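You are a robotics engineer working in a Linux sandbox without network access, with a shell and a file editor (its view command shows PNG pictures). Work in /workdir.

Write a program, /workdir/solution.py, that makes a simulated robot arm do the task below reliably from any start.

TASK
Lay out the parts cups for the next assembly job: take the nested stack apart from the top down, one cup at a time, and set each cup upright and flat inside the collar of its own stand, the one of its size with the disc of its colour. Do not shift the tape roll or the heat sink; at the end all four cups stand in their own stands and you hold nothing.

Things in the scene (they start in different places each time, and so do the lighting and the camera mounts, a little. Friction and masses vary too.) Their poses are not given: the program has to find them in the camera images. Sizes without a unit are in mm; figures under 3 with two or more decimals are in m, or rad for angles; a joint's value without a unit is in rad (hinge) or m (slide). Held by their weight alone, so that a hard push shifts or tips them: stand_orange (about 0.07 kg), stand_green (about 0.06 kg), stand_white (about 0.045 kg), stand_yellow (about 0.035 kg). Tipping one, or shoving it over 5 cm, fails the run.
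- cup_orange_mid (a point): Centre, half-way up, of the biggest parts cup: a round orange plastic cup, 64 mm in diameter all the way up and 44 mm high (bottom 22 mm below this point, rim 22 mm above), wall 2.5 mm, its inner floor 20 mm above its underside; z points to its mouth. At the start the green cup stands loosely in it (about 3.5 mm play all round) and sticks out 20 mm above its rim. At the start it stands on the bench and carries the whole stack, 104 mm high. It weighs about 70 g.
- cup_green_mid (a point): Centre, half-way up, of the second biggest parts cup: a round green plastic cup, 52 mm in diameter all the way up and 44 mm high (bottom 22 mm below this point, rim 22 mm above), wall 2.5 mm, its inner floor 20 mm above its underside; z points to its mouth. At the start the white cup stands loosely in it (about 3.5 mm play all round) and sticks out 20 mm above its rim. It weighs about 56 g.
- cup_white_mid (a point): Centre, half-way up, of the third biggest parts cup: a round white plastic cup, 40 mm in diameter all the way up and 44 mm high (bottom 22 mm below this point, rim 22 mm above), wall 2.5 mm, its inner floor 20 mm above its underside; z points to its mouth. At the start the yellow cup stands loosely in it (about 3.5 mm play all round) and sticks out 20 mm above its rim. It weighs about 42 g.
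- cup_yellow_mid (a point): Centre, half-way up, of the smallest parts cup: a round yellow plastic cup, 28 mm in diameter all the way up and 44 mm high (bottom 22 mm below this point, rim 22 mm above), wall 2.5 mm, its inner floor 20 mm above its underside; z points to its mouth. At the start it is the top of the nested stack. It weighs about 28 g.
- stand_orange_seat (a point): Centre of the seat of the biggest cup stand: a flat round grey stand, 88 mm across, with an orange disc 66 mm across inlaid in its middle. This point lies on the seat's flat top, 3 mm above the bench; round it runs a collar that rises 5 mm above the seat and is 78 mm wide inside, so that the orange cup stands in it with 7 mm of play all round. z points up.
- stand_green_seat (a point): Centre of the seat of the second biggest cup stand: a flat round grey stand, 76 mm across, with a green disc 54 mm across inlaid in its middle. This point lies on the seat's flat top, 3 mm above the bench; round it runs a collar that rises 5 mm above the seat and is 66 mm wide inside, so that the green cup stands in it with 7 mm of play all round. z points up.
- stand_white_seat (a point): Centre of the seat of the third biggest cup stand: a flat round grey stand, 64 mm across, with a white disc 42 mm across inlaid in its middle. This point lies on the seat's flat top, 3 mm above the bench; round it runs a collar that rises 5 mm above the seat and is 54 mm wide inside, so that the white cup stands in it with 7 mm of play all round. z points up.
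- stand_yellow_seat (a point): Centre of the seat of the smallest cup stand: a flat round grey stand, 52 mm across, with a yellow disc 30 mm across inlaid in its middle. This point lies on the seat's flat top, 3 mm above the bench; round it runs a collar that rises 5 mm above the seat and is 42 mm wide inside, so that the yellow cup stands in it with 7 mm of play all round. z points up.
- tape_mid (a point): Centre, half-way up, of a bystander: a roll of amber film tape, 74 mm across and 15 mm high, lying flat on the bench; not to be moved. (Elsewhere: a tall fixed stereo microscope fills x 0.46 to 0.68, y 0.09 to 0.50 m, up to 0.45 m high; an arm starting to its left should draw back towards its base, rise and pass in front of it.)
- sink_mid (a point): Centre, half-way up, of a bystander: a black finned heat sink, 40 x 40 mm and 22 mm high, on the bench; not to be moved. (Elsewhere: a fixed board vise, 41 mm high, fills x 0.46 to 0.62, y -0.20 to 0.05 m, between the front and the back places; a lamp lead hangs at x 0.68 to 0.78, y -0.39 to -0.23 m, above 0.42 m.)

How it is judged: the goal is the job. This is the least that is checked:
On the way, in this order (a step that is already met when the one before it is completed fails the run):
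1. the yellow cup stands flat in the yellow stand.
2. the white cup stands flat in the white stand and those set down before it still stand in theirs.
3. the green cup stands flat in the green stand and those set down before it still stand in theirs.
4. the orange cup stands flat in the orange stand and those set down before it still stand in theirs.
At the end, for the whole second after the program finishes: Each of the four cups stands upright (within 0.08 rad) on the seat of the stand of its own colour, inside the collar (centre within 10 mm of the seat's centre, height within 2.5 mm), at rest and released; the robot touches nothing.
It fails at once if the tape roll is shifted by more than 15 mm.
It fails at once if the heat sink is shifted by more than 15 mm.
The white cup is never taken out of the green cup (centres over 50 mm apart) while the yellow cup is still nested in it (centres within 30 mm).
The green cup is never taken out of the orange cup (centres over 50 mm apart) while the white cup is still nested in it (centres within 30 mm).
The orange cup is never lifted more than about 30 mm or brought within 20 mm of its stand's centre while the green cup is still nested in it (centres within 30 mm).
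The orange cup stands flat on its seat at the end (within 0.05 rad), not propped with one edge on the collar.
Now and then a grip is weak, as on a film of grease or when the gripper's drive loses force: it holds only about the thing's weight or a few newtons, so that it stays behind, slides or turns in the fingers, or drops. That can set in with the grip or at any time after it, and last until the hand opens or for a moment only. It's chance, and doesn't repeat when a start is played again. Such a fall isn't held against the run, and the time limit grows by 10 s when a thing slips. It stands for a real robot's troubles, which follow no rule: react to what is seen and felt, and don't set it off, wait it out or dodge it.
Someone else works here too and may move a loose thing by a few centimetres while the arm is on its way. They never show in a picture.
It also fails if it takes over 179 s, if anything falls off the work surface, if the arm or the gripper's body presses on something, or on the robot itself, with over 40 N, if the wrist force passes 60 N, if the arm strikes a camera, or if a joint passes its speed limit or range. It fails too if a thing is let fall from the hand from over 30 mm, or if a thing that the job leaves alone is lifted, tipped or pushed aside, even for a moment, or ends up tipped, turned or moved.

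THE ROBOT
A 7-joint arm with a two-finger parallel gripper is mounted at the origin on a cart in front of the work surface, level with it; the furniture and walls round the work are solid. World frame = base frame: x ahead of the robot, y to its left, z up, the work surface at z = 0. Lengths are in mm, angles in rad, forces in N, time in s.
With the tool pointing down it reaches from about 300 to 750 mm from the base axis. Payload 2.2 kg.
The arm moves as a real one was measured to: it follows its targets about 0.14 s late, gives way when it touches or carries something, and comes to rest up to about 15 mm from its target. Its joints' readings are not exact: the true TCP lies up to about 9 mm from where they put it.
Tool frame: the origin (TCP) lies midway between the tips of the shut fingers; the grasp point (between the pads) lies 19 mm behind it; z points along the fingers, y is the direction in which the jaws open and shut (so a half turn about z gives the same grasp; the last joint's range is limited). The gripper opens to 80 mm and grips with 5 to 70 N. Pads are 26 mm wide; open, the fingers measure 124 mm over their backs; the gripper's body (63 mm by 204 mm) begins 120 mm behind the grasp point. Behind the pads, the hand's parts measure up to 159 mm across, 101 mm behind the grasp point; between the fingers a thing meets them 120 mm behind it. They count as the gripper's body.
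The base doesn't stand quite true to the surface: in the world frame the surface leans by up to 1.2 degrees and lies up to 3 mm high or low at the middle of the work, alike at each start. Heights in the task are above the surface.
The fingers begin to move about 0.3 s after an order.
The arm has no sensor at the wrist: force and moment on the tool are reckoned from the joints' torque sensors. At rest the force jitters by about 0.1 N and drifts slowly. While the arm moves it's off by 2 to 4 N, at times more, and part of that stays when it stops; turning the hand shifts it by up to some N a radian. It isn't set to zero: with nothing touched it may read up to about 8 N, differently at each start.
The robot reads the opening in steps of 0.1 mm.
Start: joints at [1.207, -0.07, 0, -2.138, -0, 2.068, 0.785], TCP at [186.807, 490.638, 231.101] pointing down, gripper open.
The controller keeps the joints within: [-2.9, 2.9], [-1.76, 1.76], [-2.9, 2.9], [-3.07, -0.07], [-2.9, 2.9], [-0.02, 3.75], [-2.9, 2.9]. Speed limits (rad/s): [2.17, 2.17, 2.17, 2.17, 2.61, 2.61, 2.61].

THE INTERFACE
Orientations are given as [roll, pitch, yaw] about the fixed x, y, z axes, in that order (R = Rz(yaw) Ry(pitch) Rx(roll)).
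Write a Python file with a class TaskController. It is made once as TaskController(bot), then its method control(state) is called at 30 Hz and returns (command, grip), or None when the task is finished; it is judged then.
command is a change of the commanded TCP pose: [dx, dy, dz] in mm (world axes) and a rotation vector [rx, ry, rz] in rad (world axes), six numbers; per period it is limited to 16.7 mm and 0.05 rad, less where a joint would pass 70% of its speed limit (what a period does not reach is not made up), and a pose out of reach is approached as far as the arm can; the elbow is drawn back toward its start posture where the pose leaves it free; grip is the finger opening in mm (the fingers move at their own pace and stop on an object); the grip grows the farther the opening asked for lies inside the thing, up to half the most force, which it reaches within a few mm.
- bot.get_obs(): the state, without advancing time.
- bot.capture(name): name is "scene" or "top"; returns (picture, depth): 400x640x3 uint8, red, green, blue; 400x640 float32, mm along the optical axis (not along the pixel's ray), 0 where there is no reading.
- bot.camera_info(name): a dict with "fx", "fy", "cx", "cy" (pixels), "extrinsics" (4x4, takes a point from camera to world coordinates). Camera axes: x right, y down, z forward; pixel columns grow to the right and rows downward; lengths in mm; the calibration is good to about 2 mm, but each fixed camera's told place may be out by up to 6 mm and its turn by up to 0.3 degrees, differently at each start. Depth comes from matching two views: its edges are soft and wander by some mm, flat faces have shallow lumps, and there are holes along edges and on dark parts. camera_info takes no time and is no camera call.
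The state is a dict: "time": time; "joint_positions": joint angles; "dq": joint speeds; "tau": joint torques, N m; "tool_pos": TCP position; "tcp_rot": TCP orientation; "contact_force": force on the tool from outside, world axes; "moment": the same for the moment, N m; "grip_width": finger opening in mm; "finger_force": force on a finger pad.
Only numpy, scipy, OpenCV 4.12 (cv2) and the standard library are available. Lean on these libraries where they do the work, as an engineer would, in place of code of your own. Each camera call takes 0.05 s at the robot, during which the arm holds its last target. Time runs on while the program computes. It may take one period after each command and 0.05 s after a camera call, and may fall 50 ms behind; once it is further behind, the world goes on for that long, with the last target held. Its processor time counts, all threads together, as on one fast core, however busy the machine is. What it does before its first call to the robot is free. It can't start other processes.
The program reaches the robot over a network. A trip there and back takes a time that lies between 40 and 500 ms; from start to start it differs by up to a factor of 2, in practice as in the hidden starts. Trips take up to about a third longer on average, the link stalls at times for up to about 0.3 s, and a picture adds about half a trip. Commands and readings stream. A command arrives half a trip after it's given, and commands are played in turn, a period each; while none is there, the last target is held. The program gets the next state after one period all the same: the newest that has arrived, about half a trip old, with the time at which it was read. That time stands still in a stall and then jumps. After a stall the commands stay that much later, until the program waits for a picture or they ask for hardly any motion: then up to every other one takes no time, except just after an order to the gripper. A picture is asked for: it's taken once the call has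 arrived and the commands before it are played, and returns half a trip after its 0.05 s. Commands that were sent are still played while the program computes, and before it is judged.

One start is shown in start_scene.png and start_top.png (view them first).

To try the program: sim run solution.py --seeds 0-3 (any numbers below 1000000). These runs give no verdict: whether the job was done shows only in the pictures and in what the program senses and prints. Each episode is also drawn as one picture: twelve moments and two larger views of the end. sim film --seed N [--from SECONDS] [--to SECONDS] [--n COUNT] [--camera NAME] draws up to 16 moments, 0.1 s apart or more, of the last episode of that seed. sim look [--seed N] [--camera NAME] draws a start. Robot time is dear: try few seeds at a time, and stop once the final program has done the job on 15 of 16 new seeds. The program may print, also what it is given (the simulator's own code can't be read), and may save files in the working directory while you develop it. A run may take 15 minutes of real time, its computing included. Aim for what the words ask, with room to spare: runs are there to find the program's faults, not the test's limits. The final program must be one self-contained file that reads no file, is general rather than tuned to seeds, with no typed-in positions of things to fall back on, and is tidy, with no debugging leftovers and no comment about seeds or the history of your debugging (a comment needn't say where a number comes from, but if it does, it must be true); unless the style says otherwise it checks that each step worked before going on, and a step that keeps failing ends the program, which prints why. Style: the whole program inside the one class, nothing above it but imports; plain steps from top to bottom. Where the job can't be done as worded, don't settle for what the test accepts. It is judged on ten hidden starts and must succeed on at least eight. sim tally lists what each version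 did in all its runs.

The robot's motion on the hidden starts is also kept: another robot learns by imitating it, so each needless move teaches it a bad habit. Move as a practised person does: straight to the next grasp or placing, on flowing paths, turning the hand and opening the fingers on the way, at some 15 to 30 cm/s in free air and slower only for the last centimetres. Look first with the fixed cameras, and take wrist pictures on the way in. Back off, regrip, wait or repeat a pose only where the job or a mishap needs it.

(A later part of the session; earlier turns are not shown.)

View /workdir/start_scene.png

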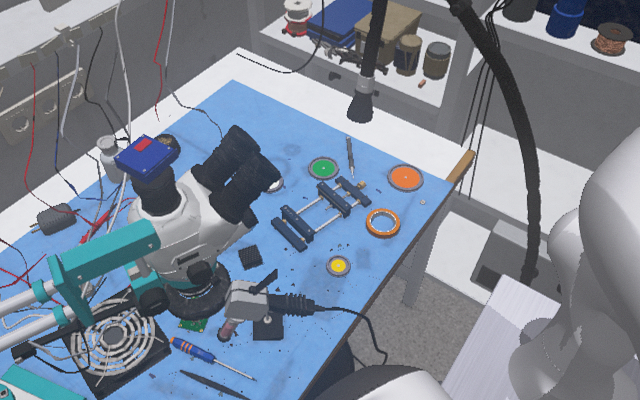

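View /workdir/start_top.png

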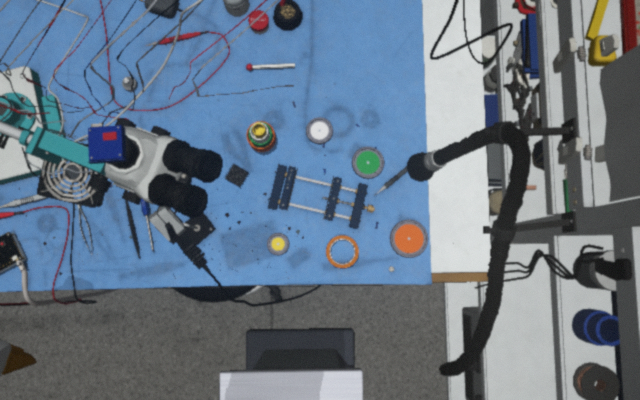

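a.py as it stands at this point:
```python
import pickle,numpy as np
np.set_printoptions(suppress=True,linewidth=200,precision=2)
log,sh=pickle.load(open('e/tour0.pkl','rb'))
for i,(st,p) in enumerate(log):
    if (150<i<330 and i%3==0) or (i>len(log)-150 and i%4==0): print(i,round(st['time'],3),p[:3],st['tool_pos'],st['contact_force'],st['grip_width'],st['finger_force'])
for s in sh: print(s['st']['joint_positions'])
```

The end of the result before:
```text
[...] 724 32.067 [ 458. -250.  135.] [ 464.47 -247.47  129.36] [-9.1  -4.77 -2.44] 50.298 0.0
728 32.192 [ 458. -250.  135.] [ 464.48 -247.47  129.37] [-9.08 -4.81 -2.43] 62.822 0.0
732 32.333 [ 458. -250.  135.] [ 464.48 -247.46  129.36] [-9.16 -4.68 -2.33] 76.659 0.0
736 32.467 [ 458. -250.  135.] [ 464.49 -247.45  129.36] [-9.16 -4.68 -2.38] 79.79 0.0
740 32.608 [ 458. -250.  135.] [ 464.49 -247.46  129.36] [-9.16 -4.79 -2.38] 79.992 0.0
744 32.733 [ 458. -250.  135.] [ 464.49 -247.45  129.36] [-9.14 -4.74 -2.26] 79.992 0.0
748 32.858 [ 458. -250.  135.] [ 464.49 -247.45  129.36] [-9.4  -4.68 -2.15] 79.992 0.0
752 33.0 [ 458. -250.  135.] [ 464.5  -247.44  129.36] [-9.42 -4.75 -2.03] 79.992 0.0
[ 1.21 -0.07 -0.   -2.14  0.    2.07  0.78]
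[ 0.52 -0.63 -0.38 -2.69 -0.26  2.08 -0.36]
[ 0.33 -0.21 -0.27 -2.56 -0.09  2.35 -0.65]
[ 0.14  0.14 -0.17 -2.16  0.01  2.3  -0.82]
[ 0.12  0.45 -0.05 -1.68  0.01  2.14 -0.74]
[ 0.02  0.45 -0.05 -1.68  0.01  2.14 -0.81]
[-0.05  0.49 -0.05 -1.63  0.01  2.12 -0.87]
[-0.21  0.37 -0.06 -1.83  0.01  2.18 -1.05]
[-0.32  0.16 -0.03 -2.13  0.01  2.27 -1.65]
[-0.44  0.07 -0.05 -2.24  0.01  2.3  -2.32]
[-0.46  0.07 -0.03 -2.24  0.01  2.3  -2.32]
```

```bash
cd /workdir; cat > kin.py <<'E'
import numpy as np
DH=[(0,333,0),(0,0,-1),(0,316,1),(82.5,0,1),(-82.5,384,-1),(0,0,1),(88,0,1)]
def fk(q):
    T=np.eye(4);F=[]
    for (a,d,k),t in zip(DH,q):
        ca,sa=(1,0) if k==0 else (0,k); c,s=np.cos(t),np.sin(t)
        T=T@np.array([[c,-s,0,a],[s*ca,c*ca,-sa,-d*sa],[s*sa,c*sa,ca,d*ca],[0,0,0,1]]);F.append(T)
    return F
E
cat > a.py <<'E'
import pickle,numpy as np,cv2
from kin import *
from scipy.spatial.transform import Rotation as Ro
np.set_printoptions(suppress=True,linewidth=200,precision=2)
log,sh=pickle.load(open('e/tour0.pkl','rb'))
def cloud(s,c):
    (im,d),I=s[c]; v,u=np.mgrid[:400,:640]
    return (np.stack([(u-I['cx'])/I['fx']*d,(v-I['cy'])/I['fy']*d,d],-1)@I['extrinsics'][:3,:3].T+I['extrinsics'][:3,3]),im,d
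views={k:np.full((500,1500,3),255,'u1') for k in (4,6)}
for s in sh:
    st=s['st'];F=fk(st['joint_positions']);T=F[-1]
    print(T[:3,:3].T@(st['tool_pos']-T[:3,3]),Ro.from_matrix(T[:3,:3].T@Ro.from_euler('xyz',st['tcp_rot']).as_matrix()).as_rotvec(),F[4][:3,3])
    R=Ro.from_euler('xyz',st['tcp_rot']).as_matrix()
    for c in ('top','scene'):
        P,im,d=cloud(s,c); g=cv2.morphologyEx(d,cv2.MORPH_GRADIENT,np.ones((3,3)));d0=sh[0][c][0][1];m=(d>0)&(g<25)&(d<d0-30)
        for k in views:
            Q=(P[m]-F[4][:3,3])@F[4][:3,:3] if k==4 else (P[m]-st['tool_pos'])@R+[0,0,200]
            for j,(a,b) in enumerate(((0,1),(0,2),(1,2))):
                ok=(abs(Q)<249).all(1); views[k][(250+Q[ok,b]).astype(int),(250+500*j+Q[ok,a]).astype(int)]=im[m][ok][:,::-1]*.8
for k in views:
    for x in range(0,1500,50): views[k][:,x]=(255,0,0) if x%500!=250 else (0,0,255)
    for x in range(0,500,50): views[k][x]=(255,0,0) if x%500!=250 else (0,0,255)
cv2.imwrite('o.png',np.vstack(list(views.values())))
# side views of microscope and nozzle
o=np.full((600,1800,3),255,'u1')
for c in ('top','scene'):
    P,im,d=cloud(sh[0],c); g=cv2.morphologyEx(d,cv2.MORPH_GRADIENT,np.ones((3,3)));m=(d>0)&(g<30)&(P[...,0]>330)&(P[...,0]<750)&(abs(P[...,1])<450)&(P[...,2]<590)&(P[...,2]>20)
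    Q=P[m]; 
    for q,col in zip(Q,im[m]):
        col=tuple(int(x*.8) for x in col[::-1])
        cv2.circle(o,(int(450-q[1]),int(599-q[2])),1,col,-1); cv2.circle(o,(int(q[0]+(600 if q[1]>0 else 1000)),int(599-q[2])),1,col,-1)
o[:,50::100]=(255,0,0);o[99::100]=(255,0,0)
cv2.imwrite('o2.png',o)
E
python3 a.py
```

View /workdir/o.png

View /workdir/o2.png

```text
[ -0.   -0.  312.3] [ 0.   -0.   -0.79] [155.99 408.47 543.27]
[  0.   -0.  312.3] [ 0.    0.   -0.79] [267.    13.36 514.84]
[  0.   -0.  312.3] [ 0.    0.   -0.78] [345.98  16.57 446.28]
[  0.   -0.  312.3] [ 0.    0.   -0.78] [467.   -12.22 443.98]
[  0.   -0.  312.3] [ 0.    0.   -0.79] [579.17  42.36 444.06]
[  0.   -0.  312.3] [ 0.    0.   -0.78] [580.57 -13.32 444.05]
[  0.   -0.  312.3] [ 0.    0.   -0.78] [590.04 -48.88 444.7 ]
[  0.   -0.  312.3] [ 0.    0.   -0.79] [ 531.44 -143.19  442.31]
[  0.    0.  312.3] [-0.    0.   -0.78] [ 446.57 -159.93  443.04]
[  0.    0.  312.3] [-0.    0.   -0.78] [ 390.2  -209.62  442.96]
[  0.    0.  312.3] [-0.    0.   -0.79] [ 390.23 -209.57  442.94]
```

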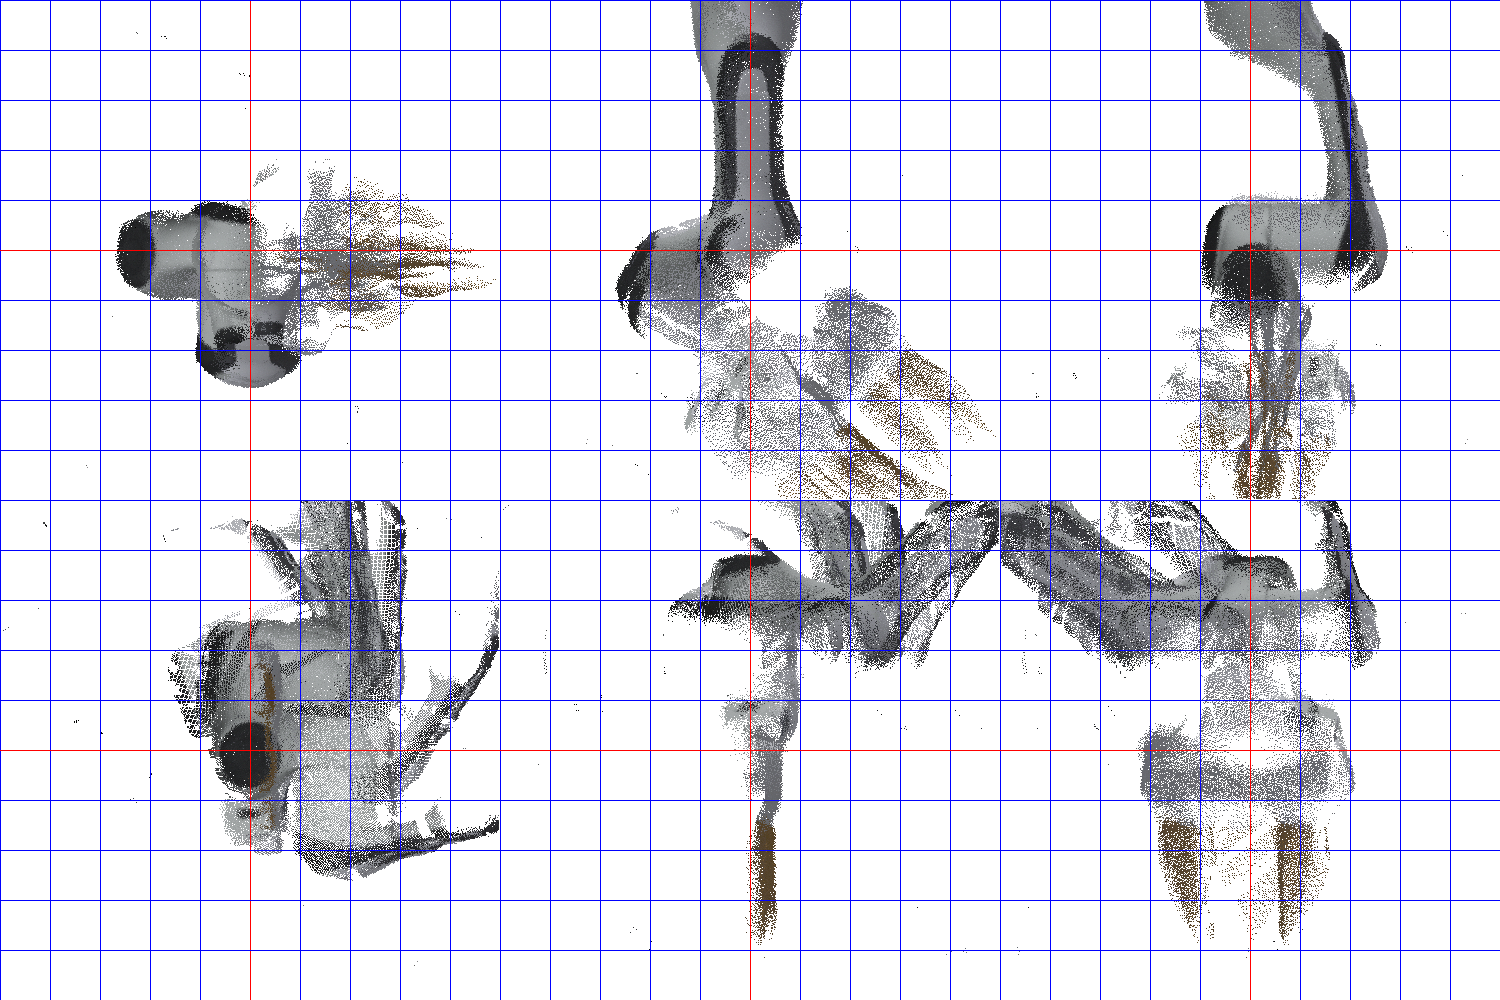

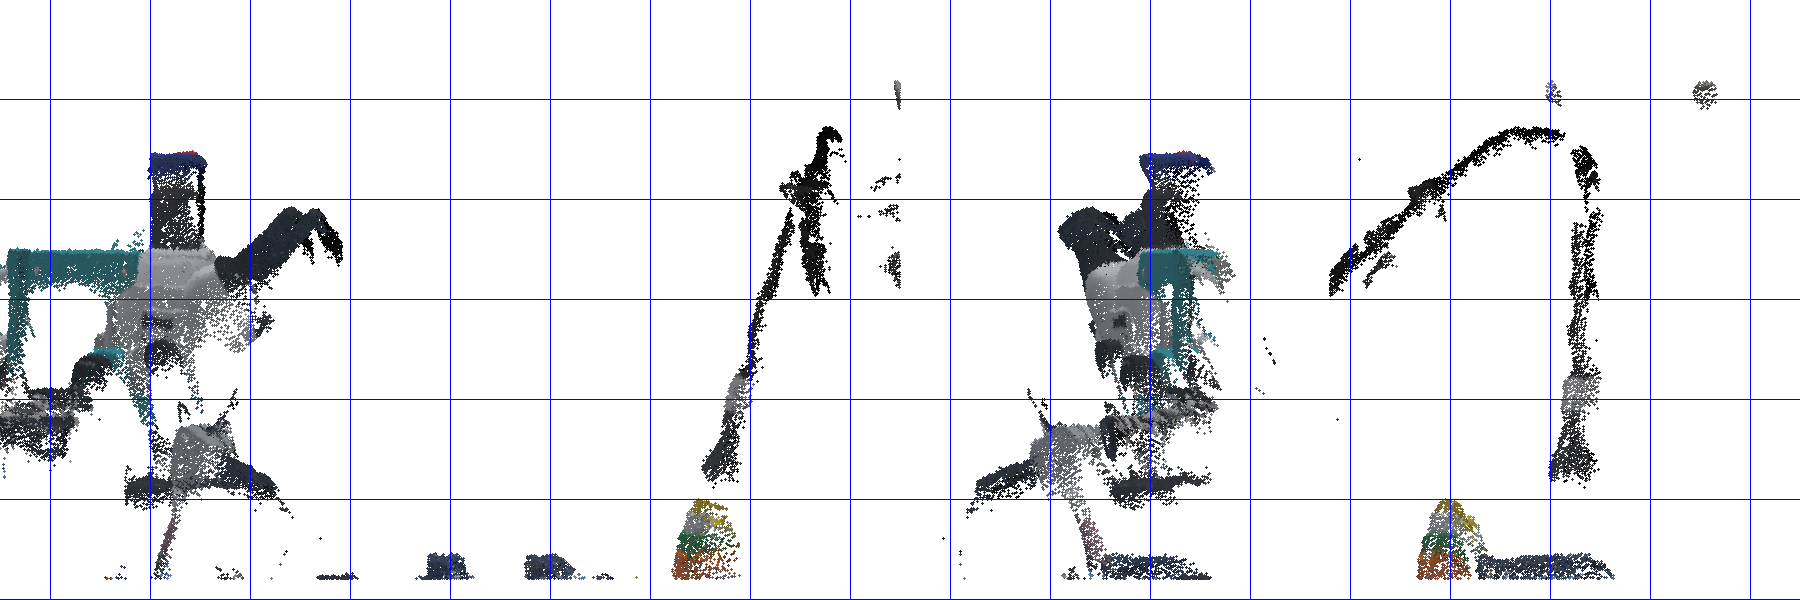

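```bash
cd /workdir; cat > a.py <<'E'
import pickle,numpy as np,cv2
from scipy.spatial.transform import Rotation as Ro
log,sh=pickle.load(open('e/tour0.pkl','rb'))
def pr(I,p):
    X=np.linalg.inv(I['extrinsics'])@np.r_[p,1]; return X[:2]/X[2]*I['fx']+[I['cx'],I['cy']]
L=[];M=[]
for i in (1,2,3,6,7,8,9,10):
    s=sh[i];st=s['st'];R=Ro.from_euler('xyz',st['tcp_rot']).as_matrix()
    u=pr(s['scene'][1],st['tool_pos']+[0,0,45]); L.append(cv2.resize(cv2.getRectSubPix(s['scene'][0][0],(120,120),tuple(u.round()))[...,::-1],None,fx=4,fy=4,interpolation=cv2.INTER_CUBIC))
    if i in (2,3,7,8):
        u=pr(s['top'][1],st['tool_pos']-R[:,2]*390); M.append(cv2.resize(cv2.getRectSubPix(s['top'][0][0],(120,120),tuple(u.round()))[...,::-1],None,fx=4,fy=4,interpolation=cv2.INTER_CUBIC))
cv2.imwrite('o.png',np.vstack([np.hstack(L[:4]),np.hstack(L[4:]),np.hstack(M)]))
E
python3 a.py
```

View /workdir/o.png

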